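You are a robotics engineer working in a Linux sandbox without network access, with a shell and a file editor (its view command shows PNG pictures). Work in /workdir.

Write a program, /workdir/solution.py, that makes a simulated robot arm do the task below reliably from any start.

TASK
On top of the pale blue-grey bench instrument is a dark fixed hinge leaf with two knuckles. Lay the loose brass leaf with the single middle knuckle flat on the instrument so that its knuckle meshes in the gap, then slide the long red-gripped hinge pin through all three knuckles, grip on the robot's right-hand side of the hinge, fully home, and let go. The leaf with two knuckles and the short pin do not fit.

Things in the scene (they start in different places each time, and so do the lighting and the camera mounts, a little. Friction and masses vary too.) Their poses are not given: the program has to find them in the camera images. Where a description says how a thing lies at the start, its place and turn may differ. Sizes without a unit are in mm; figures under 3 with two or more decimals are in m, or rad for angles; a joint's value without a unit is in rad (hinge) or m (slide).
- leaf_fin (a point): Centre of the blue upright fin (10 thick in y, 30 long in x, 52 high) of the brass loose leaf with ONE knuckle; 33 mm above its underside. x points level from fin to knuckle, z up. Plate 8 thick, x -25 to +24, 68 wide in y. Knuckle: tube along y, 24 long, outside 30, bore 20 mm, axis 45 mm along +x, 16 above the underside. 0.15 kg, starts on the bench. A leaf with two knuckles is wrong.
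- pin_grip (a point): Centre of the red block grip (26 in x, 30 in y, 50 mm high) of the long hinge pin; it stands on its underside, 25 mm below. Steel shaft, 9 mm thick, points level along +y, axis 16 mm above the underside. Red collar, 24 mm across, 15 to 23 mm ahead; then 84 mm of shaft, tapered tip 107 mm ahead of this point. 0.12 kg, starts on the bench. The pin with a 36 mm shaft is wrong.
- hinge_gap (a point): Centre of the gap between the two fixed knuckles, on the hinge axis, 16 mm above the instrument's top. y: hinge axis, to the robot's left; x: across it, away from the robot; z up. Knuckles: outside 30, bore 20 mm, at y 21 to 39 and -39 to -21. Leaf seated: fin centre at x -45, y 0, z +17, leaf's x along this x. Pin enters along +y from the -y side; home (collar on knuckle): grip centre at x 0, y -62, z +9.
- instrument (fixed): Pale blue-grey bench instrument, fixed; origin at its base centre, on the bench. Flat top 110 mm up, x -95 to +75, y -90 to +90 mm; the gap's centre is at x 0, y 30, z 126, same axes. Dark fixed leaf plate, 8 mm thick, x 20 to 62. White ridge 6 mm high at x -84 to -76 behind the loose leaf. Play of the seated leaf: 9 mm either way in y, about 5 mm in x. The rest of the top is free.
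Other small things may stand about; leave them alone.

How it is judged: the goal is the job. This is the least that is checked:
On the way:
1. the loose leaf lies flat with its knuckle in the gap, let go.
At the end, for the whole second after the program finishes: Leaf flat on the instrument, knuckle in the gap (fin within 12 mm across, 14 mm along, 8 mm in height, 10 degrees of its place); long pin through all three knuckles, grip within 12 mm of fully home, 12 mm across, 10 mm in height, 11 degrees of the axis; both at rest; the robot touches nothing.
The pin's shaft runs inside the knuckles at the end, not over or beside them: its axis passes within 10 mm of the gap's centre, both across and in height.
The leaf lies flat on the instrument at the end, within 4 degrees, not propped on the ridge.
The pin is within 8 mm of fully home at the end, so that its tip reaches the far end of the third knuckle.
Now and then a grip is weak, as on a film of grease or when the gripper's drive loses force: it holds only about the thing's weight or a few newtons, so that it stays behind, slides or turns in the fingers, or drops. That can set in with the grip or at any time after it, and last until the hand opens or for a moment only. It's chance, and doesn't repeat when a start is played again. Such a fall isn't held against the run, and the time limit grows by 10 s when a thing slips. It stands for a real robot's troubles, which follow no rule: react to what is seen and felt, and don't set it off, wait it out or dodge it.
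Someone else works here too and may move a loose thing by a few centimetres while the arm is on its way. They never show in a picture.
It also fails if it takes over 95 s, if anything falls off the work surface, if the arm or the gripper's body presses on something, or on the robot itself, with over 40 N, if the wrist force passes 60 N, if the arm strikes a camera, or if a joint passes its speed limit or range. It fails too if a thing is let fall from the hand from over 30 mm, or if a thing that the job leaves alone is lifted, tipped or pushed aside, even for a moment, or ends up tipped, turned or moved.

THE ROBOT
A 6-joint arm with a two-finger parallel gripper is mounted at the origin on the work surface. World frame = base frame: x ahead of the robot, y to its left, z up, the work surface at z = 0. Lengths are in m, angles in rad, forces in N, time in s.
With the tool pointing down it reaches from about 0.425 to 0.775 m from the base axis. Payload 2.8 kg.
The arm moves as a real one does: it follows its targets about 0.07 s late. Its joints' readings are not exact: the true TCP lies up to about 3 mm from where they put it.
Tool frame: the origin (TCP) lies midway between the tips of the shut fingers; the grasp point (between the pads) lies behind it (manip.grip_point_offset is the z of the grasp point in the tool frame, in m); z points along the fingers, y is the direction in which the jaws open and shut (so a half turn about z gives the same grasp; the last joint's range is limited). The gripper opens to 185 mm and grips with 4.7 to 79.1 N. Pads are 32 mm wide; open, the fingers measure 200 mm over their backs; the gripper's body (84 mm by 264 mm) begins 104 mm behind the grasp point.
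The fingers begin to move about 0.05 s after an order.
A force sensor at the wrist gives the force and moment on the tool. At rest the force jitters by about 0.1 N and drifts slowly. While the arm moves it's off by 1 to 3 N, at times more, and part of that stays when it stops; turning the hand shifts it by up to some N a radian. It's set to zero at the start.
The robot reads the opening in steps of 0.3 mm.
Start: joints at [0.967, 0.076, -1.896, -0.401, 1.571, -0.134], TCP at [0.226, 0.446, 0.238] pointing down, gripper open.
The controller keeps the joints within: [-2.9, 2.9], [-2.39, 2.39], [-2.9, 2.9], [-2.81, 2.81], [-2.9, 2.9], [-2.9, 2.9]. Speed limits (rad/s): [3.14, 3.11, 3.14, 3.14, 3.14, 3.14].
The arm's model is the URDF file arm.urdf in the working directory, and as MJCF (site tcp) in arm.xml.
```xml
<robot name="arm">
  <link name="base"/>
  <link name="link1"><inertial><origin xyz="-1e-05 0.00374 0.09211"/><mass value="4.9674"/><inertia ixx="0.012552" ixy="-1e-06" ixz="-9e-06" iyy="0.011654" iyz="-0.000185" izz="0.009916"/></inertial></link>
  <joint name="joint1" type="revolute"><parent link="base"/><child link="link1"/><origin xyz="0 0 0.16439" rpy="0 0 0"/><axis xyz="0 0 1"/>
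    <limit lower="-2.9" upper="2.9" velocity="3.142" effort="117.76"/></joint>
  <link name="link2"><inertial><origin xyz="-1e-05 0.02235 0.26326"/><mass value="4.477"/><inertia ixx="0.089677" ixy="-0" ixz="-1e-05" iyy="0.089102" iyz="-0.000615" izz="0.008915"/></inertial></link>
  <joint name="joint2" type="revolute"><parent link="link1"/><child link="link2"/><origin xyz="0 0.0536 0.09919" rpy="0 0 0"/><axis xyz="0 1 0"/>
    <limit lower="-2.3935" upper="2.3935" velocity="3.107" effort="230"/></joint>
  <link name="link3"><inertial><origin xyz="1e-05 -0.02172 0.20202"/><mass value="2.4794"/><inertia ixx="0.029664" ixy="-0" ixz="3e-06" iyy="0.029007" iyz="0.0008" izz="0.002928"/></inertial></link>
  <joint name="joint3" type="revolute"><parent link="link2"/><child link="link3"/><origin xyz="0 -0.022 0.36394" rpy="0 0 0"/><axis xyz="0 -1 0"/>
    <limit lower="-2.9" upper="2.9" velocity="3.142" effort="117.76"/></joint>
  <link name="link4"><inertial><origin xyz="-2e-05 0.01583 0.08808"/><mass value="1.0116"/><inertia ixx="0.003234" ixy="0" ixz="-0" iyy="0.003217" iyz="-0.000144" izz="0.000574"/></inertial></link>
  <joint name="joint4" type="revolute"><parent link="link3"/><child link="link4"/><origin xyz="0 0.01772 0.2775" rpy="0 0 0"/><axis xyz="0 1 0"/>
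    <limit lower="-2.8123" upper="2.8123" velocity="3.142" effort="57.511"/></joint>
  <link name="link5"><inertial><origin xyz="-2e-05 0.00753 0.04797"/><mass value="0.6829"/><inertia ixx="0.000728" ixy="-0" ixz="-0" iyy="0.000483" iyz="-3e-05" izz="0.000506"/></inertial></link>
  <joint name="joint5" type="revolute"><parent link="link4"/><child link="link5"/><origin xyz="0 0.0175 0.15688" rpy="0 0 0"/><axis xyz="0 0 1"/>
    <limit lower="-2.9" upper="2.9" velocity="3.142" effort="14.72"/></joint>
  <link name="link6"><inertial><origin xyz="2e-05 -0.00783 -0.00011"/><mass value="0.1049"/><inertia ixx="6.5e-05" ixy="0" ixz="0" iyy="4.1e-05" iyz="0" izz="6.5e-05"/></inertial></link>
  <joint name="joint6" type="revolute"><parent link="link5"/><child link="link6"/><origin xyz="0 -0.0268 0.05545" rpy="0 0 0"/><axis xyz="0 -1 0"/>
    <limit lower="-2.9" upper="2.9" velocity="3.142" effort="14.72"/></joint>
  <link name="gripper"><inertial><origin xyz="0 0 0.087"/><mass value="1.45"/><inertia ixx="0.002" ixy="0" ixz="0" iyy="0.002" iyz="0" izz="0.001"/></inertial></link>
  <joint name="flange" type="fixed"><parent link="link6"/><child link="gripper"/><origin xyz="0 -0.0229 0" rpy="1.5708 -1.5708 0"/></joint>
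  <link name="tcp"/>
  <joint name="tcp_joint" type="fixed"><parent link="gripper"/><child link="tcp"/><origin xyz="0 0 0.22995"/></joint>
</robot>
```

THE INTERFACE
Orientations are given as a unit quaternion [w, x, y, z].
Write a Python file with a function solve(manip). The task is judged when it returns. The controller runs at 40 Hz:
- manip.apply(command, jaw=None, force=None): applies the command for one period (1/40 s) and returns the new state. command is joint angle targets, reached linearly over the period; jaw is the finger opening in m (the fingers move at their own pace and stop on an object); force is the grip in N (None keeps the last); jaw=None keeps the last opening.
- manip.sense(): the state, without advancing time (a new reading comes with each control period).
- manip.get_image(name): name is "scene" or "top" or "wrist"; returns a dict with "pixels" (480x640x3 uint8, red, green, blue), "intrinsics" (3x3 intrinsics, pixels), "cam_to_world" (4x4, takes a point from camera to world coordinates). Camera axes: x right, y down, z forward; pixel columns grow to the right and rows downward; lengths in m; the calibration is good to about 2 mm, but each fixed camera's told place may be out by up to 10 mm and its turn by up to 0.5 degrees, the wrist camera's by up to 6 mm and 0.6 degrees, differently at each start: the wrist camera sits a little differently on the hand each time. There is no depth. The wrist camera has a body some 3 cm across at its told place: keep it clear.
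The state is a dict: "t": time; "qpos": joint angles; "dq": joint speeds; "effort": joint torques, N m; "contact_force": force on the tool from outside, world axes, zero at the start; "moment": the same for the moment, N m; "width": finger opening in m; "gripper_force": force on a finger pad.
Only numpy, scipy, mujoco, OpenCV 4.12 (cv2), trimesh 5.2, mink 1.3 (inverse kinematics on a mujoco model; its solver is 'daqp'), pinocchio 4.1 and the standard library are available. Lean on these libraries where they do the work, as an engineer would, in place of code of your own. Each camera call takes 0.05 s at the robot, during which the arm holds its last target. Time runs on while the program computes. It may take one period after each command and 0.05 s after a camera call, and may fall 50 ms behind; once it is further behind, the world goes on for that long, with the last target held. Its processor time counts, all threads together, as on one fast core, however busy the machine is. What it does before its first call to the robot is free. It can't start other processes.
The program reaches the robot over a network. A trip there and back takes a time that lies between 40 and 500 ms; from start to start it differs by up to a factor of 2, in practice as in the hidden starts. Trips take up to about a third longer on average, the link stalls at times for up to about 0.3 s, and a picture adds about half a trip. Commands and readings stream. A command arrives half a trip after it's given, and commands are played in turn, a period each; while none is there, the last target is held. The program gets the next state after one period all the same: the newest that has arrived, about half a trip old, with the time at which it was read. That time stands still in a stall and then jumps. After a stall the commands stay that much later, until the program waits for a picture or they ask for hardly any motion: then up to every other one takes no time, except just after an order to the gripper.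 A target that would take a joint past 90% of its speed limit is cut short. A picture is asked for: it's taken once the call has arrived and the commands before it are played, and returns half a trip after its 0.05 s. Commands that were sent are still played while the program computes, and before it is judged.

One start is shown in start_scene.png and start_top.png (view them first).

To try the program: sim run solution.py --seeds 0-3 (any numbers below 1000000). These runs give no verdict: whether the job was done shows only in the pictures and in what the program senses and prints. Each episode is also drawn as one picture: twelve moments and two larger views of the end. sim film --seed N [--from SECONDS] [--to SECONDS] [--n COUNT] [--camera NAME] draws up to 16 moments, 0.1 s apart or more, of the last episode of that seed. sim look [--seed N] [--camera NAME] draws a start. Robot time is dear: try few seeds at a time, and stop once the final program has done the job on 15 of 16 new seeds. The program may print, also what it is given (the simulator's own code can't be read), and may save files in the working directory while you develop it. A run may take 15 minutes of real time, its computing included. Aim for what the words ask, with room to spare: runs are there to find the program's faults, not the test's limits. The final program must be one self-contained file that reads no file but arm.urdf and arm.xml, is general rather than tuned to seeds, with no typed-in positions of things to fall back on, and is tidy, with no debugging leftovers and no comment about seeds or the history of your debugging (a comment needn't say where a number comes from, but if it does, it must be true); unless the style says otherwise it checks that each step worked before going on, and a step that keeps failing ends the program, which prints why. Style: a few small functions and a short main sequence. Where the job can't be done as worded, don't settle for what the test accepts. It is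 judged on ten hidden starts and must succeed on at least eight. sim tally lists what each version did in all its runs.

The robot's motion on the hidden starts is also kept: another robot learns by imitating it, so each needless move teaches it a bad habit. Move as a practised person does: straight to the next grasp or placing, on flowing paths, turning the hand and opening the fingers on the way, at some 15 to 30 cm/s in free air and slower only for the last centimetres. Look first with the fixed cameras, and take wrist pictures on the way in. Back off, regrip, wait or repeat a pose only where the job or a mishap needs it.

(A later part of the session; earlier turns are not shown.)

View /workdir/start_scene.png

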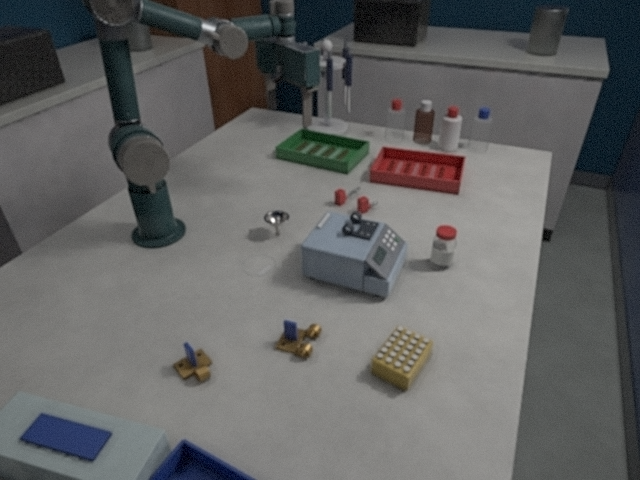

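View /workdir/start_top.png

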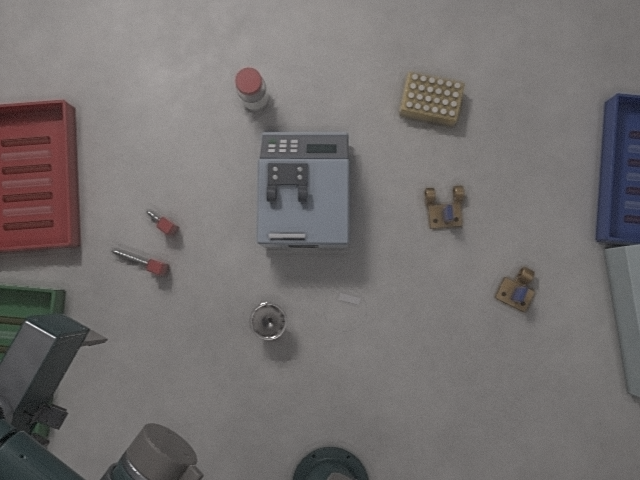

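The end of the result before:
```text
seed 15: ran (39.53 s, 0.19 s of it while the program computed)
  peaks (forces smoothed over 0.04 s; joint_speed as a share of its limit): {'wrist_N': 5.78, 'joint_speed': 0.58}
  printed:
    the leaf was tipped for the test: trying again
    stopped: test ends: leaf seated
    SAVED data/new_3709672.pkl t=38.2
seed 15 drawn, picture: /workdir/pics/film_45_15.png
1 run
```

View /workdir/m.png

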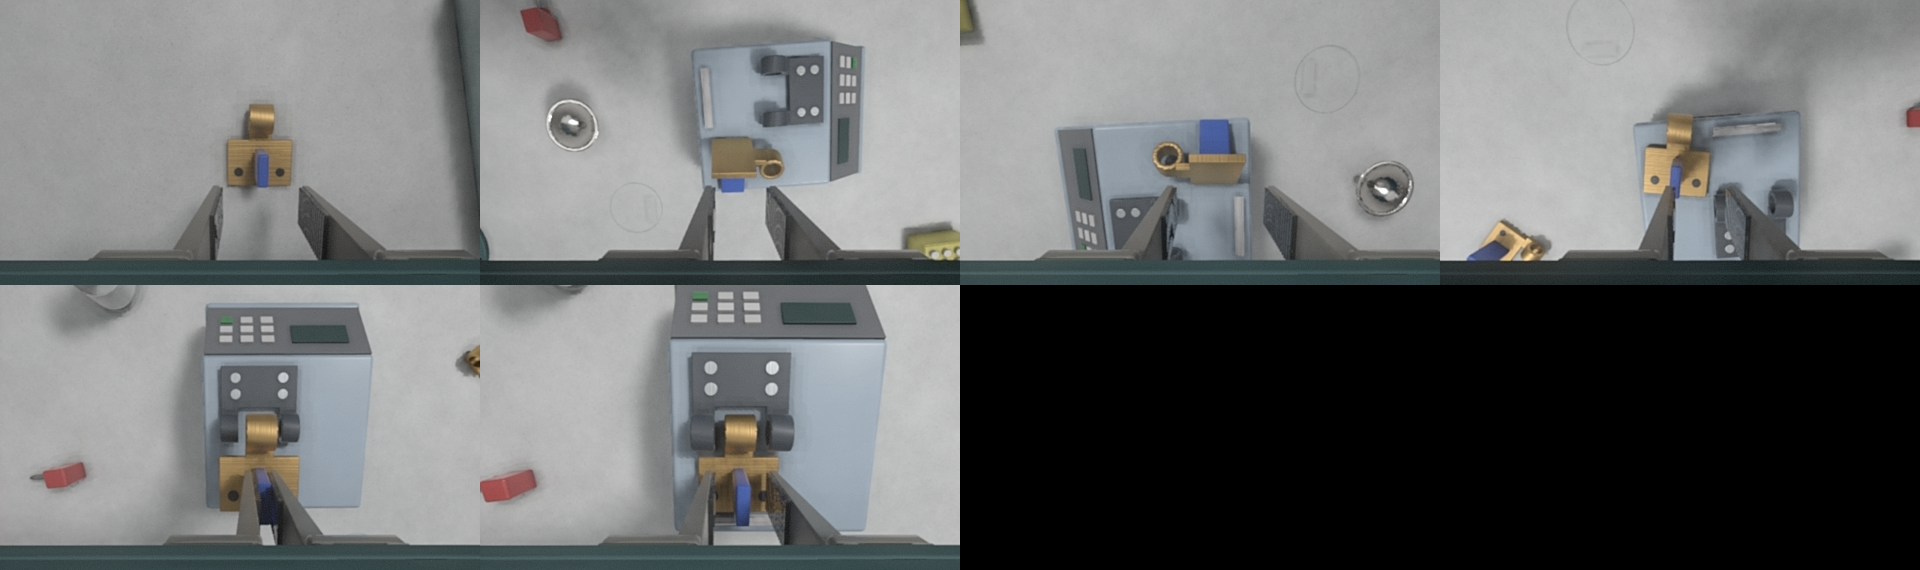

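```bash
cd /workdir; sed -n 1,370p solution.py
```

```bash
cd /workdir; sed -n '370,$p' solution.py
```

```text
"""Seat a loose hinge leaf on the bench instrument and slide the hinge pin through it.

The overhead camera finds the things. The wrist camera, calibrated on the fingers, measures them on the way
in and checks each step. Poses come from fitting the outlines of simple solid models to the pictures.
"""
from collections import deque, namedtuple
from functools import cache
from itertools import product

import cv2
import mink
import mujoco
import numpy as np
from scipy.spatial.transform import Rotation

cv2.setNumThreads(1)
MM = 0.001


class Failure(Exception):
    """The job cannot go on."""


class Mishap(Exception):
    """An attempt went wrong: the part has to be found and taken again."""

    def __init__(self, part, what):
        super().__init__(f"the {part.name} {what}")
        self.name = part.name


# ---------------------------------------------------------------- geometry

def pose(x=0.0, y=0.0, z=0.0, yaw=0.0, pitch=0.0, roll=0.0):
    T = np.eye(4)
    T[:3, :3] = Rotation.from_euler("ZYX", [yaw, pitch, roll]).as_matrix()
    T[:3, 3] = x, y, z
    return T


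def coords(T):
    """The inverse of pose(): x, y, z, yaw, pitch, roll."""
    return np.r_[T[:3, 3], Rotation.from_matrix(T[:3, :3]).as_euler("ZYX")]


def between(A, B):
    return np.linalg.solve(A, B)


def transform(T, points):
    return points @ T[:3, :3].T + T[:3, 3]


def at_height(T, z):
    return pose(z=z - T[2, 3]) @ T


def apart(A, B):
    """The level distance between two poses."""
    return np.linalg.norm((A - B)[:2, 3])


def box(xs, ys, zs, bevel=0):
    corners = np.array(list(product(xs, ys, zs)), float)
    if bevel:
        inward = bevel * np.sign(corners.mean(axis=0) - corners)
        corners = np.vstack([corners + inward * axes for axes in 1 - np.eye(3)])
    return corners * MM


def inside(corners, points, margin=0):
    """Whether any of the points is within margin of the box that the corners span."""
    return np.all((points > corners.min(axis=0) - margin) & (points < corners.max(axis=0) + margin), axis=-1).any()


def rod(axis, centre, radius, ends):
    """A cylinder along axis 0, 1 or 2; centre holds the other two coordinates."""
    angles = np.linspace(0, 2 * np.pi, 20, endpoint=False)
    ring = centre + radius * np.c_[np.cos(angles), np.sin(angles)]
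    return np.vstack([np.insert(ring, axis, end, axis=1) for end in ends]) * MM


# A model is a list of (cue, convex solids), given in mm; seen from above, later entries hide earlier ones.
# Each has its origin on the surface it stands on: under the fin, the grip or the gap.
# The leaf's x points to its knuckle and the pin's x along its shaft.
LEAF_MODEL = [
    ("brass", [box((-25, 24), (-34, 34), (0, 8), 0.5), box((24, 40), (-12, 12), (0, 8)),
               rod(1, (45, 16), 15, (-11.7, 11.7))]),
    ("blue", [box((-15, 15), (-5, 5), (8, 59), 1)])]
PIN_MODEL = [
    ("steel", [rod(0, (0, 16), 4.5, (23, 55)), rod(0, (0, 16), 4.5, (55, 78)),
               np.vstack([rod(0, (0, 16), 4.5, (78, 98)), rod(0, (0, 16), 1.5, (107,))])]),
    ("red", [rod(0, (0, 16), 11, (15, 21)), box((-14.5, 14.5), (-12.5, 12.5), (14, 50), 1.5)])]
HINGE_MODEL = [
    ("white", [box((-84, -76), (-36, 36), (0, 6), 1)]),
    ("dark", [box((20, 62), (-39, 39), (0, 8))]
     + [box((5, 20), ys, (0, 8)) for ys in ((21, 39), (-39, -21))]
     + [rod(1, (0, 16), 14.5, ys) for ys in ((21.5, 38.5), (-38.5, -21.5))]),
    ("white", [rod(2, xy, 5, (9,)) for xy in product((32.5, 50), (-24, 24))])]
TOP_HEIGHT = 110 * MM
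TOP = box((-95, 75), (-120, 60), (0,))
HOUSING = box((-97, 130), (-122, 62), (-110, 0))  # with its front panel
HINGE_ROOM = [box((-15, 15), (-39, 39), (0, 31)), box((-65, -25), (-14, 14), (0, 59))]  # knuckles and seated fin

# patch: the cue by which a part is spotted; centre: the point at that patch's middle; height: of the fingertips
# when they hold it; thickness: between the pads; home: its place in the hinge frame;
# body: for a part that has fallen over, its usual frame in the frame of its lying model.
Part = namedtuple("Part", "name model patch centre height thickness opening home body", defaults=[None, None])
LEAF = Part("leaf", LEAF_MODEL, "brass", np.array([10, 0, 8]) * MM, 27 * MM, 10 * MM, 40 * MM, pose(x=-45 * MM))
PIN = Part("pin", PIN_MODEL, "red", np.array([2, 0, 25]) * MM, 27 * MM, 26 * MM, 46 * MM,
           pose(y=-62 * MM, yaw=np.pi / 2))


def vertices(model):
    return np.vstack([solid for _, solids in model for solid in solids])


def fallen(part, model, roll, handle, height, thickness):
    """The part rolled onto its side, with its origin under the handle and its x towards its top (sizes in mm)."""
    turn = pose(yaw=np.copysign(np.pi / 2, roll), roll=roll)
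    x, y, _ = transform(turn, np.array(handle) * MM)
    body = pose(-x, -y, -transform(turn, vertices(model))[:, 2].min()) @ turn
    model = [(cue, [transform(body, solid) for solid in solids]) for cue, solids in model]
    return Part(part.name, model, part.patch, transform(body, part.centre), height * MM, thickness * MM,
                (thickness + 20) * MM, body=body)


LYING_PIN = [PIN_MODEL[0], ("red", [rod(0, (0, 16), 11, (15, 21)), box((-14.5, 14.5), (-13, 13), (0, 50), 1.5)])]
STANCES = {"leaf": [LEAF] + [fallen(LEAF, LEAF_MODEL[::-1], s * 2.09, (0, s * 28, 4), 48, 49) for s in (-1, 1)],
           "pin": [PIN] + [fallen(PIN, LYING_PIN, s * np.pi / 2, (0, 0, 47), 7, 30) for s in (-1, 1)]}


def finger_model(width):
    """Both fingers in the hand frame: origin at the TCP, x towards the wrist camera, z up the fingers."""
    inner = width / MM / 2
    solids = []
    for side in (-1, 1):
        pad = box((-15.2, 15.2), side * (inner + np.array([0, 3])), (0.5, 55))
        tip = box((-15.2, 15.2), side * (inner + np.array([3, 7.3])), (0,))
        root = box((-15.2, 15.2), side * (inner + np.array([3, 12.5])), (105,))
        solids += [pad, np.vstack([tip, root])]
    return [("dark", solids)]


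# ---------------------------------------------------------------- vision

FLAT = np.array([10 * MM, 10 * MM, 0, 0.2, 0, 0])
LOOSE = np.array([10 * MM, 10 * MM, 3 * MM, 0.2, 0.1, 0.1])
IN_JAWS = np.array([10 * MM, 0.3 * MM, 5 * MM, 0, 0.2, 0])
TURNS = np.array([pose(yaw=yaw) for yaw in np.radians(np.arange(-180, 180, 3))])
SEEN, SURE = 0.35, 0.45  # the least score to go and look at a thing, and to take hold of it
BODY_ROW = 320  # below this row the wrist camera sees the gripper's body


class View:
    """One picture: its camera, a map for each cue, and the pixels that are hidden."""

    def __init__(self, image, camera):
        self.K, self.camera, self.to_camera = image["intrinsics"], camera, np.linalg.inv(camera)
        pixels = cv2.GaussianBlur(image["pixels"].astype(np.float32), (5, 5), 0.8)
        some = pixels[:BODY_ROW:8, ::8].reshape(-1, 3) + 1
        tints = some.max(axis=1) / some.min(axis=1)
        bench = np.median(some[tints <= max(1.13, np.quantile(tints, 0.1))], axis=0)  # taken as neutral grey
        self.grey = bench.mean()
        self.rgb = r, g, b = [channel * gain for channel, gain in zip(cv2.split(pixels), self.grey / bench)]
        self.light = (r + g + b) / 3 + 5
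        level = np.log(cv2.max(r, b) + 10)
        self.cues = {"brass": (r - b) / self.grey, "blue": (b - r) / self.grey, "red": (r - g) / self.grey,
                     "dark": -level, "steel": -level, "white": level, "warm": (r - b) / self.light}
        self.hidden = np.zeros(r.shape, np.uint8)
        self.presence = cache(self.presence)

    def presence(self, cue):
        """From 0 to 1, how much each pixel looks like the cue. Steel has no colour: it shows by its edges."""
        if cue == "steel":
            slope = cv2.magnitude(*(cv2.Sobel(self.cues[cue], -1, *order) for order in ((1, 0), (0, 1))))
            half_shaft = int(4 * MM * self.K[0, 0] / self.camera[2, 3]) | 1
            return np.clip(cv2.dilate(cv2.blur(slope, (3, 3)), np.ones((half_shaft, half_shaft))) / 0.4, 0, 1)
        r, g, b = self.rgb
        if cue == "brass":
            return np.clip(8 * cv2.min(g - b, 2 * (r - g)) / self.light, 0, 1)
        if cue == "blue":
            return np.clip(0.4 + 4 * (b - r) / self.light, 0, 1)  # it reflects the brass, and may look grey
        return np.clip(3 * (r - g - abs(g - b)) / self.light, 0, 1)

    def fall(self, cue, pixels, step):
        """By how much the cue falls across each pixel. Steel may be lighter or darker than its ground."""
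        inner, outer = (sample(self.cues[cue], pixels + side * step, outside=np.nan) for side in (-1, 1))
        fall = np.nan_to_num(inner - outer)
        return abs(fall) if cue == "steel" else fall

    def project(self, points):
        p = transform(self.to_camera, points) @ self.K.T
        return p[..., :2] / np.maximum(p[..., 2:], 0.01)

    def ray_point(self, pixel, height):
        ray = self.camera[:3, :3] @ np.linalg.solve(self.K, np.r_[pixel, 1])
        return self.camera[:3, 3] + ray * (height - self.camera[2, 3]) / ray[2]

    def paint(self, mask, points):
        cv2.fillConvexPoly(mask, cv2.convexHull(np.rint(self.project(points)).astype(np.int32)), 1)

    def hide(self, model, T):
        for _, solids in model:
            for solid in solids:
                self.paint(self.hidden, transform(T, solid))


def sample(image, pixels, outside=0):
    pixels = pixels.astype(np.float32)
    return cv2.remap(image, pixels[..., 0], pixels[..., 1], cv2.INTER_LINEAR, borderValue=outside)


def silhouette(view, solid, T):
    """Points on the solid every few pixels round its silhouette, and their outward normals in the picture."""
    pixels = view.project(transform(T, solid))
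    hull = cv2.convexHull(pixels.astype(np.float32), returnPoints=False).ravel()
    hull = np.r_[hull, hull[0]]
    sides = np.diff(pixels[hull], axis=0)
    lengths = np.linalg.norm(sides, axis=1) + 1e-9
    run = np.r_[0, np.cumsum(lengths)]
    marks = np.linspace(0.01, 0.99, int(np.clip(run[-1] / 2.5, 4, 250))) * run[-1]
    points = np.column_stack([np.interp(marks, run, c) for c in solid[hull].T])
    normals = (sides[:, ::-1] * (1, -1) / lengths[:, None])[np.searchsorted(run, marks) - 1]
    return points, normals


def outline(view, model, T):
    """For each entry of the model that shows: its cue, and the points, pixels and normals of its outline."""
    covered = cv2.dilate(view.hidden, np.ones((5, 5), np.uint8))
    for cue, solids in reversed(model):
        points, normals = map(np.vstack, zip(*(silhouette(view, solid, T) for solid in solids)))
        pixels = view.project(transform(T, points))
        for solid in solids:
            view.paint(covered, transform(T, solid))
        seen = sample(covered, np.rint(pixels + 2 * normals)[None], outside=1)[0] == 0
        if seen.sum() > 3:
            yield cue, points[seen], pixels[seen], normals[seen]


def find_edges(view, cue, pixels, normals, reach):
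    """How far along each normal the cue falls most steeply, in pixels, and by how much."""
    at = np.arange(-reach, reach + 0.25, 0.5)
    fall = view.fall(cue, pixels[:, None] + at[:, None] * normals[:, None], normals[:, None])
    peak = np.argmax(fall * (1 - 0.5 * (at / reach) ** 2), axis=1)
    contrast = fall[np.arange(len(peak)), peak]
    weight = np.maximum(fall - 0.6 * contrast[:, None], 0) * (abs(at - at[peak, None]) <= 1.5) + 1e-9
    return weight @ at / weight.sum(axis=1), contrast


def best_shift(view, entries, search):
    """The shift in the picture, of up to search pixels, that lays an outline on the clearest edges."""
    shifts = np.array(list(product(np.arange(-search, search + 1, 2), repeat=2)))
    falls = [view.fall(cue, pixels[::2] + shifts[:, None], 1.5 * normals[::2]) for cue, _, pixels, normals in entries]
    return shifts[np.argmax(np.clip(np.hstack(falls), -0.3, 0.3).sum(axis=1))]


def fit(view, model, guess, spread, search=4, pivot=np.eye(4)):
    """Pull the model's outline onto the picture's edges. spread is how far each of coords() may stray from
    the guess, about the pivot. Returns the pose and the share of the outline that found its edge."""
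    free, unpivot = np.flatnonzero(spread), np.linalg.inv(pivot)
    nudges = [pivot @ pose(*(0.01 * np.eye(6)[i] * spread[i])) @ unpivot for i in free]
    T, moved = guess, np.zeros(6)
    for reach in (6, 5, 3, 3):
        entries = list(outline(view, model, T))
        if not entries:
            return guess, 0.0
        shift = best_shift(view, entries, search) if T is guess else np.zeros(2)
        error, contrast = np.hstack([find_edges(view, cue, pixels + shift, normals, reach)
                                     for cue, _, pixels, normals in entries])
        points, pixels, normals = (np.vstack([entry[i] for entry in entries]) for i in (1, 2, 3))
        offset, clear = error + normals @ shift, contrast > 0.04
        J = np.column_stack([100 * np.sum((view.project(transform(T @ nudge, points)) - pixels) * normals, axis=1)
                             for nudge in nudges])
        for tolerance in reach / np.array([1, 2, 3, 4]):
            weight = clear / (1 + (error / tolerance) ** 2) ** 2
            step = np.linalg.solve(J.T * weight @ J + np.eye(len(free)), J.T * weight @ offset - moved[free])
            error = offset - J @ step
        moved[free] += step
        T = guess @ pivot @ pose(*(moved * spread)) @ unpivot
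    found = np.split(clear & (abs(error) < 1.5), np.cumsum([len(entry[1]) for entry in entries])[:-1])
    return T, np.average([hits.mean() for hits in found], weights=[len(hits) ** 0.5 for hits in found])


def coverage(view, model, poses):
    """For each of many poses, from 0 to 1, how well all the model's solids lie on pixels that look like them."""
    shares = []
    for cue, solids in model:
        for solid in solids:
            inner = np.vstack([solid.mean(axis=0) + k * (solid - solid.mean(axis=0)) for k in (0.4, 0.85)])
            pixels = view.project(inner @ poses[:, :3, :3].transpose(0, 2, 1) + poses[:, None, :3, 3])
            seen = sample(view.hidden, pixels, outside=1) == 0
            shares.append((np.sum(sample(view.presence(cue), pixels) * seen, axis=1) + 0.2) / (seen.sum(axis=1) + 1))
    return np.sqrt(np.mean(shares, axis=0) * np.min(shares, axis=0))


def best_fit(view, model, guesses, spread, tries, pivot=np.eye(4)):
    """Fit from the most promising few of many guesses, no two of them alike. Returns the best pose and its score."""
    promise, fits = coverage(view, model, guesses), []
    centres = np.array([solid.mean(axis=0) for _, solids in model for solid in solids])
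    placed = centres @ guesses[:, :3, :3].transpose(0, 2, 1) + guesses[:, None, :3, 3]
    for _ in range(tries):
        i = np.argmax(promise)
        T, share = fit(view, model, guesses[i], spread, pivot=pivot)
        fits.append((T, share * coverage(view, model, T[None])[0]))
        promise[np.linalg.norm(placed - placed[i], axis=2).max(axis=1) < 12 * MM] = -1
    return best(fits)


def best(fits):
    return max(fits, key=lambda result: result[1], default=(None, 0.0))


def find_part(view, part, hinge, near=None):
    """The best match for a part resting on the bench or the instrument within reach, and its score."""
    _, _, stats, pixels = cv2.connectedComponentsWithStats((view.presence(part.patch) > 0.55).astype(np.uint8))
    fits = []
    for (pixel, area), level in product(zip(pixels[1:], stats[1:, cv2.CC_STAT_AREA]), (0, TOP_HEIGHT)):
        centre = view.ray_point(pixel, level + part.centre[2])
        spot = transform(np.linalg.inv(hinge), centre)[:2]
        supported = inside(TOP[:, :2], spot, 15 * MM) if level else not inside(TOP[:, :2], spot)
        size = area * (transform(view.to_camera, centre)[2] / view.K[0, 0] / MM) ** 2
        close = near is None or np.linalg.norm(centre[:2] - near[:2, 3]) < 0.1
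        if supported and 400 < size < 6000 and close and np.hypot(*centre[:2]) < 0.82:
            fits.append(best_fit(view, part.model, pose(*centre) @ TURNS @ pose(*-part.centre), FLAT, 2))
    return best(fits)


def find_stance(view, part, hinge, near=None):
    """As find_part, but unless it clearly lies as expected also try its other stances. Adds the best stance."""
    expected = find_part(view, part, hinge, near) + (part,)
    others = [stance for stance in STANCES[part.name] if stance is not part and expected[1] < 0.7]
    return best([expected] + [find_part(view, stance, hinge, near) + (stance,) for stance in others])


def find_hinge(view):
    """The hinge frame in the overhead picture and its score, starting from the pale blue patch of the instrument."""
    tint = cv2.blur(view.cues["blue"], (7, 7))
    patches, _ = cv2.findContours(((tint > 0.07) & (view.light > 0.7 * view.grey)).astype(np.uint8),
                                  cv2.RETR_EXTERNAL, cv2.CHAIN_APPROX_SIMPLE)
    fits = []
    for patch in patches:
        a, b, c, _ = (view.ray_point(p, TOP_HEIGHT) for p in cv2.boxPoints(cv2.minAreaRect(patch)))
        if all(0.14 < np.linalg.norm(side) < 0.27 for side in (a - b, b - c)):
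            for yaw in np.arctan2(*(a - b)[1::-1]) + np.arange(4) * np.pi / 2:
                guess = pose(*(a + c) / 2, yaw) @ pose(*-TOP.mean(axis=0))
                fits.append(fit(view, HINGE_MODEL, guess, 2 * FLAT, search=16))
    return best(fits)


def pin_has_slipped(view, pin):
    """Whether the back of the held pin's grip, or its tip, shows away from where it should be."""
    for end, z, span, tolerance in ((-13.8, 49.5, -7, 2), (106.5, 16, 11, 4.5)):
        xs = end + np.linspace(-1.5 * span, span, 80)
        marks = np.array([[(x, y, z) for y in (-1.5, 0, 1.5)] for x in xs]) * MM
        profile = sample(view.cues["warm"], view.project(transform(pin, marks))).max(axis=1)
        inside, outside = profile[:10].mean(), profile[-10:].mean()
        seen = xs[np.argmax(np.cumsum(profile - 0.3 * inside - 0.7 * outside))]
        if abs(seen - end) > tolerance or inside - outside < 0.03:
            return True
    return False


# ---------------------------------------------------------------- the robot

PERIOD = 0.025
FAST, BRISK, NEAR, SLIDE, SLOW = 0.28, 0.2, 0.11, 0.07, 0.04  # m/s
TURN_RATE = 1.3  # rad/s
TOP_JOINT_SPEED = 2.8  # rad/s
WRIST_RANGE = 2.82  # rad by which the hand can turn away from pointing outwards
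```

```text
WRIST_RANGE = 2.82  # rad by which the hand can turn away from pointing outwards
INNER_REACH = 0.42  # m from the base axis
FIRM, LIGHT = 22, 8  # grip, N
AT_WORK, IN_FREE_AIR, BACKING_OFF = (6, 0.7), (12, 2.5), (30, 7)  # wrist force and moment that stop a move, N and N m
FRICTION_LAG = np.array([1.0, 2.0, 2.6, 1.8, 0, 1.2]) * 1e-3  # rad by which a moving joint trails its target
FLIP = pose(roll=np.pi)  # between the tool frame and the hand frame


class Robot:
    """Smooth guarded moves, the gripper and the cameras. All poses are of the hand frame (see finger_model)."""

    def __init__(self, manip):
        self.manip = manip
        model = mujoco.MjModel.from_xml_path("arm.xml")
        self.planned, self.measured = mink.Configuration(model), mink.Configuration(model)
        self.task = mink.FrameTask("tcp", "site", position_cost=1, orientation_cost=1)
        self.state = manip.sense()
        self.planned.update(self.state["qpos"])
        self.start = self.target = self.hand()
        self.lead, self.grip, self.approach_speed = np.zeros(6), FIRM, NEAR
        self.load = self.taken_at = None
        self.told_mount, self.mount = self.calibrate()

    def hand(self):
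        self.measured.update(self.state["qpos"])
        return self.measured.get_transform_frame_to_world("tcp", "site").as_matrix() @ FLIP

    def step(self, target, jaw=None):
        before = self.planned.q
        self.task.set_target(mink.SE3.from_matrix(target @ FLIP))
        for _ in range(2):
            self.planned.integrate_inplace(mink.solve_ik(self.planned, [self.task], 1, "daqp", 1e-6), 1)
        if abs(self.planned.q - before).max() > TOP_JOINT_SPEED * PERIOD:
            raise Failure("the move is beyond the arm's reach")
        self.lead += 0.3 * (FRICTION_LAG * np.tanh((self.planned.q - before) / PERIOD / 0.01) - self.lead)
        self.target = target
        self.state = self.manip.apply(self.planned.q + self.lead, jaw=jaw, force=self.grip)

    def path(self, legs, blend):
        """Poses one period apart through (pose, speed) legs; corners and speed changes take blend seconds."""
        points = np.array([coords(T) for T in [self.target] + [T for T, _ in legs]])
        bearing = np.arctan2(points[:, 1], points[:, 0])
        turn = (points[:, 3] - bearing + np.pi) % (2 * np.pi) - np.pi
        points[:, 3] = bearing + np.clip(turn, -WRIST_RANGE, WRIST_RANGE)
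        steps = np.diff(points, axis=0)
        times = np.r_[0, np.cumsum(np.maximum(np.linalg.norm(steps[:, :3], axis=1) / [speed for _, speed in legs],
                                              np.linalg.norm(steps[:, 3:], axis=1) / TURN_RATE))]
        clock = np.arange(-blend + 2 * PERIOD, times[-1] + blend, PERIOD)
        track = np.array([np.interp(clock, times, column) for column in points.T])
        nearest = min(INNER_REACH, np.hypot(points[:, 0], points[:, 1]).min())
        track[:2] *= np.maximum(1, nearest / np.hypot(*track[:2]))  # swing round the base, not past it
        window = np.hanning(round(blend / PERIOD) + 2)[1:-1]
        return [pose(*p) for p in zip(*(np.convolve(row, window / window.sum(), "valid") for row in track))]

    def move(self, *legs, blend=0.35, jaw=None, limits=AT_WORK):
        """Follow the legs. Stops and returns False if the wrist feels more than the limits."""
        rest, felt = self.state, {}
        for target in self.path(legs, blend):
            self.step(target, jaw)
            self.check_load()
            felt[self.state["t"]] = any(np.linalg.norm(self.state[key] - rest[key]) > limit
                                        for key, limit in zip(("contact_force", "moment"), limits))
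            if list(felt.values())[-3:] == [True] * 3:
                for target in self.path([(self.hand(), FAST)], 0.1):
                    self.step(target)
                return False
        return True

    def travel(self, goal, height, jaw=None):
        """Go to the goal in one arc whose top is at the given height or more; go higher if something is in the way."""
        for extra in (0, 25 * MM, 50 * MM):
            here, top = self.target, height + extra
            up, over = at_height(here, max(top, here[2, 3])), at_height(goal, max(top, goal[2, 3]))
            if self.move((up, BRISK), (over, FAST), (goal, BRISK), blend=0.6, jaw=jaw, limits=IN_FREE_AIR):
                return
        raise Failure("the hand keeps running into something")

    def check_load(self):
        """Notice a part that has left the fingers, or a grip that fades while the part can still be put back."""
        part = self.load
        if part is None:
            return
        if abs(self.state["width"] - part.thickness) > 4 * MM:
            self.load = None
            raise Mishap(part, "is not in the fingers")
        if self.state["gripper_force"] < 0.7 * self.grip and apart(self.target, self.taken_at) < 15 * MM:
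            raise Mishap(part, "is held only weakly")

    def close(self, part):
        """Close the fingers until they press, or stand still on something."""
        self.grip, widths = FIRM, deque(maxlen=16)
        for _ in range(60):
            self.step(self.target, 0)
            widths.append(self.state["width"])
            still = len(widths) == 16 and widths[0] - widths[-1] < 0.5 * MM and widths[-1] < part.thickness + 4 * MM
            if still or self.state["gripper_force"] > 0.8 * FIRM:
                break
        self.load, self.taken_at = part, self.target
        self.check_load()

    def open(self, width):
        self.load = None
        for _ in range(60):
            self.step(self.target, width)
            if abs(self.state["width"] - width) < 4 * MM:
                return
        raise Failure("the fingers do not open")

    def calibrate(self):
        """The wrist camera's told place on the hand, and its true one as the fingers in its picture show it."""
        image = self.manip.get_image("wrist")
        told = between(self.hand(), image["cam_to_world"])
        view = View(image, told)
        view.hidden[BODY_ROW:] = 1
        spread = np.array([3 * MM, 3 * MM, 3 * MM, 0.005, 0.005, 0.005])
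        T, share = fit(view, finger_model(self.state["width"]), np.eye(4), spread, search=18, pivot=told)
        if share < 0.5:
            raise Failure("the wrist camera does not show the fingers")
        return told, between(T, told)

    def wrist_view(self):
        """A wrist picture, and the pose of the hand when it was taken."""
        for _ in range(2):
            self.step(self.target)
        image = self.manip.get_image("wrist")
        self.state = self.manip.sense()
        self.check_load()
        hand = image["cam_to_world"] @ np.linalg.inv(self.told_mount)
        view = View(image, hand @ self.mount)
        view.hidden[BODY_ROW:] = 1
        view.hide(finger_model(self.state["width"]), hand)
        return view, hand

    def top_view(self):
        image = self.manip.get_image("top")
        return View(image, image["cam_to_world"])


# ---------------------------------------------------------------- the job
# `at` holds the latest pose of "hinge", "leaf" and "pin"; `grasp` is the hand's pose in the held part's frame.

CRUISE = TOP_HEIGHT + 80 * MM  # fingertips clear of the seated leaf's fin
PARKING = pose(-45 * MM, -82 * MM)  # the free part of the instrument's top, in the hinge frame
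PIN_HOME, PIN_STANDS, PIN_ENTERS = 5 * MM, 45 * MM, 68 * MM  # short of home: done, grip over the top, tip in a knuckle
TRIES = 9


def survey(robot):
    """Find the hinge and both parts with the overhead camera."""
    view, at = robot.top_view(), {}
    for name in ("hinge", "leaf", "pin"):
        at[name], score = find_part(view, STANCES[name][0], at["hinge"]) if at else find_hinge(view)
        if score < SEEN:
            raise Failure(f"the overhead camera does not show the {name}")
    return at


def from_home(at, part):
    return coords(between(at["hinge"] @ part.home, at[part.name]))


def leaf_is_seated(at):
    return all(abs(from_home(at, LEAF)) < (4.5 * MM, 8 * MM, 10 * MM, 0.09, 0.1, 0.1))


def pin_is_in(at, short_by):
    """Whether the pin stands on the hinge axis, no more than short_by from home."""
    return all(abs(from_home(at, PIN)) < (short_by, 6 * MM, 6 * MM, 0.14, 0.1, 0.1))


def sight_hinge(view, at, spread, search):
    T, share = fit(view, HINGE_MODEL, at["hinge"], spread, search)
    if share < SEEN:
        raise Failure("the wrist camera does not show the hinge")
    at["hinge"] = T


def sight_part(view, at, part, model, spread):
    """Update a part that should be about where it was put."""
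    at[part.name], share = fit(view, model, at[part.name], spread, search=10)
    if share < 0.55:
        raise Mishap(part, "is not where it was put")


def has_room(at, part, hand, margin=MM):
    """Whether the open hand at this pose is clear of the instrument and the hinge."""
    hand = between(at["hinge"], hand)
    across = np.linspace(-1, 1, 21)
    fingers = box((-16, 0, 16), across * (part.opening / MM / 2 + 12), (0,))
    body = box(42 * across, 132 * across, (115,))
    return not (inside(HOUSING, transform(hand, fingers), margin)
                or any(inside(solid, transform(hand, body), 4 * MM) for solid in HINGE_ROOM))


def pick(robot, at, part):
    """Come over the part, look at it closely and take hold of it. Returns the grasp."""
    hover = at[part.name] @ pose(x=min(part.centre[0], 0) - 22 * MM, z=vertices(part.model)[:, 2].max() + 25 * MM)
    if not has_room(at, part, hover, margin=15 * MM):
        hover = at_height(hover, max(hover[2, 3], TOP_HEIGHT + 20 * MM))
    robot.travel(hover, hover[2, 3] if apart(hover, robot.target) < 40 * MM else CRUISE, jaw=part.opening)
    T, score, stance = find_stance(robot.wrist_view()[0], part, at["hinge"], near=at[part.name])
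    if score < SURE or stance is not part:
        raise Mishap(part, "does not lie as it seemed to")
    at[part.name] = T
    holds = (T @ pose(x=x * MM, z=part.height + z * MM) for x, z in product((0, 6, -6, 11, -11), (0, 5)))
    hold = next((hand for hand in holds if has_room(at, part, hand)), None)
    if hold is None:
        raise Failure(f"there is no room for the hand round the {part.name}")
    if not robot.move((at_height(hold, hover[2, 3] - 10 * MM), NEAR), (hold, robot.approach_speed)):
        robot.move((at_height(robot.target, hover[2, 3]), BRISK), limits=BACKING_OFF)
        raise Mishap(part, "was not reached: the fingers met something")
    robot.close(part)
    x, _, z = between(T, robot.hand())[:3, 3]
    return pose(x=x, z=z)


def set_down(robot, part, goal, gently):
    """Lower the hand to the goal and let go. A part that has slipped is held gently, so that it settles flat."""
    def above(height):
        return pose(z=height * MM) @ goal
    if gently:
        height = (robot.target - goal)[2, 3] / MM
        robot.move((above(height), NEAR), (above(min(height, 30)), NEAR))
        robot.grip = LIGHT
        robot.move((goal, SLOW), limits=(9, 2))
    else:
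        robot.move((above(40), NEAR), (above(8), NEAR), (above(0.7), SLOW))
    robot.open(part.opening)


def seat_leaf(robot, at):
    """Carry the leaf over its seat, see how it hangs and where the gap is, lay it down and look at the result."""
    grasp = pick(robot, at, LEAF)
    over = at["hinge"] @ LEAF.home @ pose(z=60 * MM) @ grasp
    robot.travel(over, over[2, 3])
    view, hand = robot.wrist_view()
    slips = np.array([pose(x=x * MM, z=-z * MM, pitch=pitch) @ np.linalg.inv(grasp)
                      for x, z, pitch in product((-8, 0, 8), (0, 8, 16, 24), np.arange(-0.3, 0.8, 0.1))])
    leaf, _ = best_fit(view, LEAF_MODEL, hand @ slips, IN_JAWS, 2, pivot=grasp)
    x, _, z, _, pitch, _ = coords(between(leaf, hand))
    slipped = abs(z - grasp[2, 3]) > 6 * MM or abs(pitch) > 0.1
    view.hide(LEAF_MODEL, leaf)
    sight_hinge(view, at, FLAT, search=40)
    at["leaf"] = at["hinge"] @ LEAF.home
    set_down(robot, LEAF, at["leaf"] @ pose(x=x, z=grasp[2, 3]), gently=slipped)
    sight_part(robot.wrist_view()[0], at, LEAF, LEAF_MODEL, LOOSE)


def park_pin(robot, at, grasp, reason):
    """Stand the pin on the instrument, to be taken anew."""
    print(f"{reason}: setting the pin down")
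    at["pin"] = at["hinge"] @ PARKING
    over = at["pin"] @ pose(z=45 * MM) @ grasp
    robot.travel(over, over[2, 3])
    set_down(robot, PIN, at["pin"] @ grasp, gently=True)


def on_axis(at, grasp, short_by, lift=2.5):
    """The hand's pose for the held pin to be short_by mm from home and lift mm off the instrument."""
    return at["hinge"] @ PIN.home @ pose(x=-short_by * MM, z=lift * MM) @ grasp


def line_up_pin(robot, at, grasp):
    """Bring the tip before the first knuckle and look again. Returns what stands in the way, if anything."""
    robot.travel(on_axis(at, grasp, 98), on_axis(at, grasp, 0, lift=72)[2, 3])
    view, hand = robot.wrist_view()
    pin = hand @ np.linalg.inv(grasp)
    if pin_has_slipped(view, pin):
        return "the pin has slipped in the fingers"
    view.hide(PIN_MODEL, pin)
    at["leaf"], _ = fit(view, LEAF_MODEL[:1], at["leaf"], FLAT, search=16)
    view.hide(LEAF_MODEL, at["leaf"])
    sight_hinge(view, at, FLAT * (1, 1, 0, 0.02, 0, 0), search=8)
    return None if leaf_is_seated(at) else "the leaf has shifted"


def slide_pin(robot, at, grasp):
    """Push the pin along the axis. Returns None if it got far enough to stand; otherwise draws it out again."""
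    if leaf_is_seated(at):
        short_by = -between(on_axis(at, grasp, 0), robot.target)[0, 3] / MM
        robot.move((on_axis(at, grasp, 0.9 * short_by), SLOW), (on_axis(at, grasp, 0.1 * short_by), SLIDE),
                   (on_axis(at, grasp, 0, lift=1), SLOW))
        at["pin"] = at_height(robot.target @ np.linalg.inv(grasp), TOP_HEIGHT)
        if pin_is_in(at, PIN_STANDS):
            return None
    robot.move((on_axis(at, grasp, 98), NEAR), limits=BACKING_OFF)
    return "the pin's way is blocked"


def insert_pin(robot, at):
    """Take the pin, line it up unless it is partly in, slide it home, let go and look at the result."""
    grasp = pick(robot, at, PIN)
    trouble = None if pin_is_in(at, PIN_ENTERS) else line_up_pin(robot, at, grasp)
    trouble = trouble or slide_pin(robot, at, grasp)
    if trouble:
        return park_pin(robot, at, grasp, trouble)
    robot.open(PIN.opening)
    view, _ = robot.wrist_view()
    sight_part(view, at, LEAF, LEAF_MODEL, LOOSE)
    view.hide(LEAF_MODEL, at["leaf"])
    sight_hinge(view, at, FLAT, search=4)
    view.hide(HINGE_MODEL, at["hinge"])
    sight_part(view, at, PIN, PIN_MODEL[1:], FLAT)


def stand_up(robot, at, part):
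    """Take a fallen part, tilt it most of the way up over the instrument's free top and let it settle there."""
    grasp = pick(robot, at, part)
    level, tilted = pose(yaw=1.3), pose(yaw=1.3, pitch=-1.22)  # from the robot's right, where the arm can reach
    spot = transform(at["hinge"] @ PARKING, np.array([0, 15 * MM, 0]))  # it settles towards the hand
    lowest = transform(tilted, vertices(part.model))[:, 2].min()
    tilted[:3, 3] = spot - np.r_[transform(tilted, part.centre)[:2], lowest]
    level[:3, 3] = (tilted @ grasp)[:3, 3] + (0, 0, 75 * MM)
    robot.travel(level, level[2, 3])
    robot.move((pose(z=50 * MM) @ tilted @ grasp, FAST), limits=IN_FREE_AIR)
    set_down(robot, part, tilted @ grasp, gently=False)
    robot.move((robot.target @ pose(z=40 * MM), BRISK), (at_height(level, CRUISE + 20 * MM), FAST), limits=IN_FREE_AIR)
    at[part.name] = pose(*spot, yaw=coords(tilted @ part.body)[3])


def recover(robot, at, name):
    """Empty the hand and find the part: from here, from higher up or from overhead. Stand it up if it has fallen."""
    part, held, robot.load, robot.approach_speed = STANCES[name][0], robot.load, None, SLOW
    if held:
        set_down(robot, held, robot.taken_at, gently=True)
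    else:
        robot.open(part.opening)
    higher = at_height(robot.target @ pose(x=-60 * MM), CRUISE + 50 * MM)
    for lookout in (None, higher, robot.start):
        if lookout is not None:
            robot.travel(lookout, CRUISE)
        view = robot.top_view() if lookout is robot.start else robot.wrist_view()[0]
        at[name], score, stance = find_stance(view, part, at["hinge"])
        if score > SURE:
            if stance is not part:
                stand_up(robot, at, stance)
            return
    raise Failure(f"the {name} is lost, or lies so that it cannot be taken")


def assemble(robot, at):
    """Do whichever step is due, until the pictures show the leaf seated and the pin home."""
    lost = None
    for _ in range(TRIES):
        try:
            if lost:
                recover(robot, at, lost)
                lost = None
            if leaf_is_seated(at) and pin_is_in(at, PIN_HOME):
                return
            if leaf_is_seated(at) or pin_is_in(at, PIN_ENTERS):
                insert_pin(robot, at)
            else:
                seat_leaf(robot, at)
        except Mishap as mishap:
            print(f"{mishap}: trying again")
            lost = mishap.name
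    raise Failure(f"the {'pin' if leaf_is_seated(at) else 'leaf'} is still not in place after {TRIES} tries")


def solve(manip):
    try:
        robot = Robot(manip)
        at = survey(robot)
        assemble(robot, at)
        robot.move((pose(z=55 * MM) @ robot.target, BRISK), limits=IN_FREE_AIR)
    except Failure as failure:
        print(f"stopped: {failure}")
        return
    across, along = from_home(at, LEAF)[:2] / MM
    print(f"done: leaf {across:+.1f} mm across and {along:+.1f} mm along its seat, "
          f"pin {from_home(at, PIN)[0] / MM:+.1f} mm from home")
```

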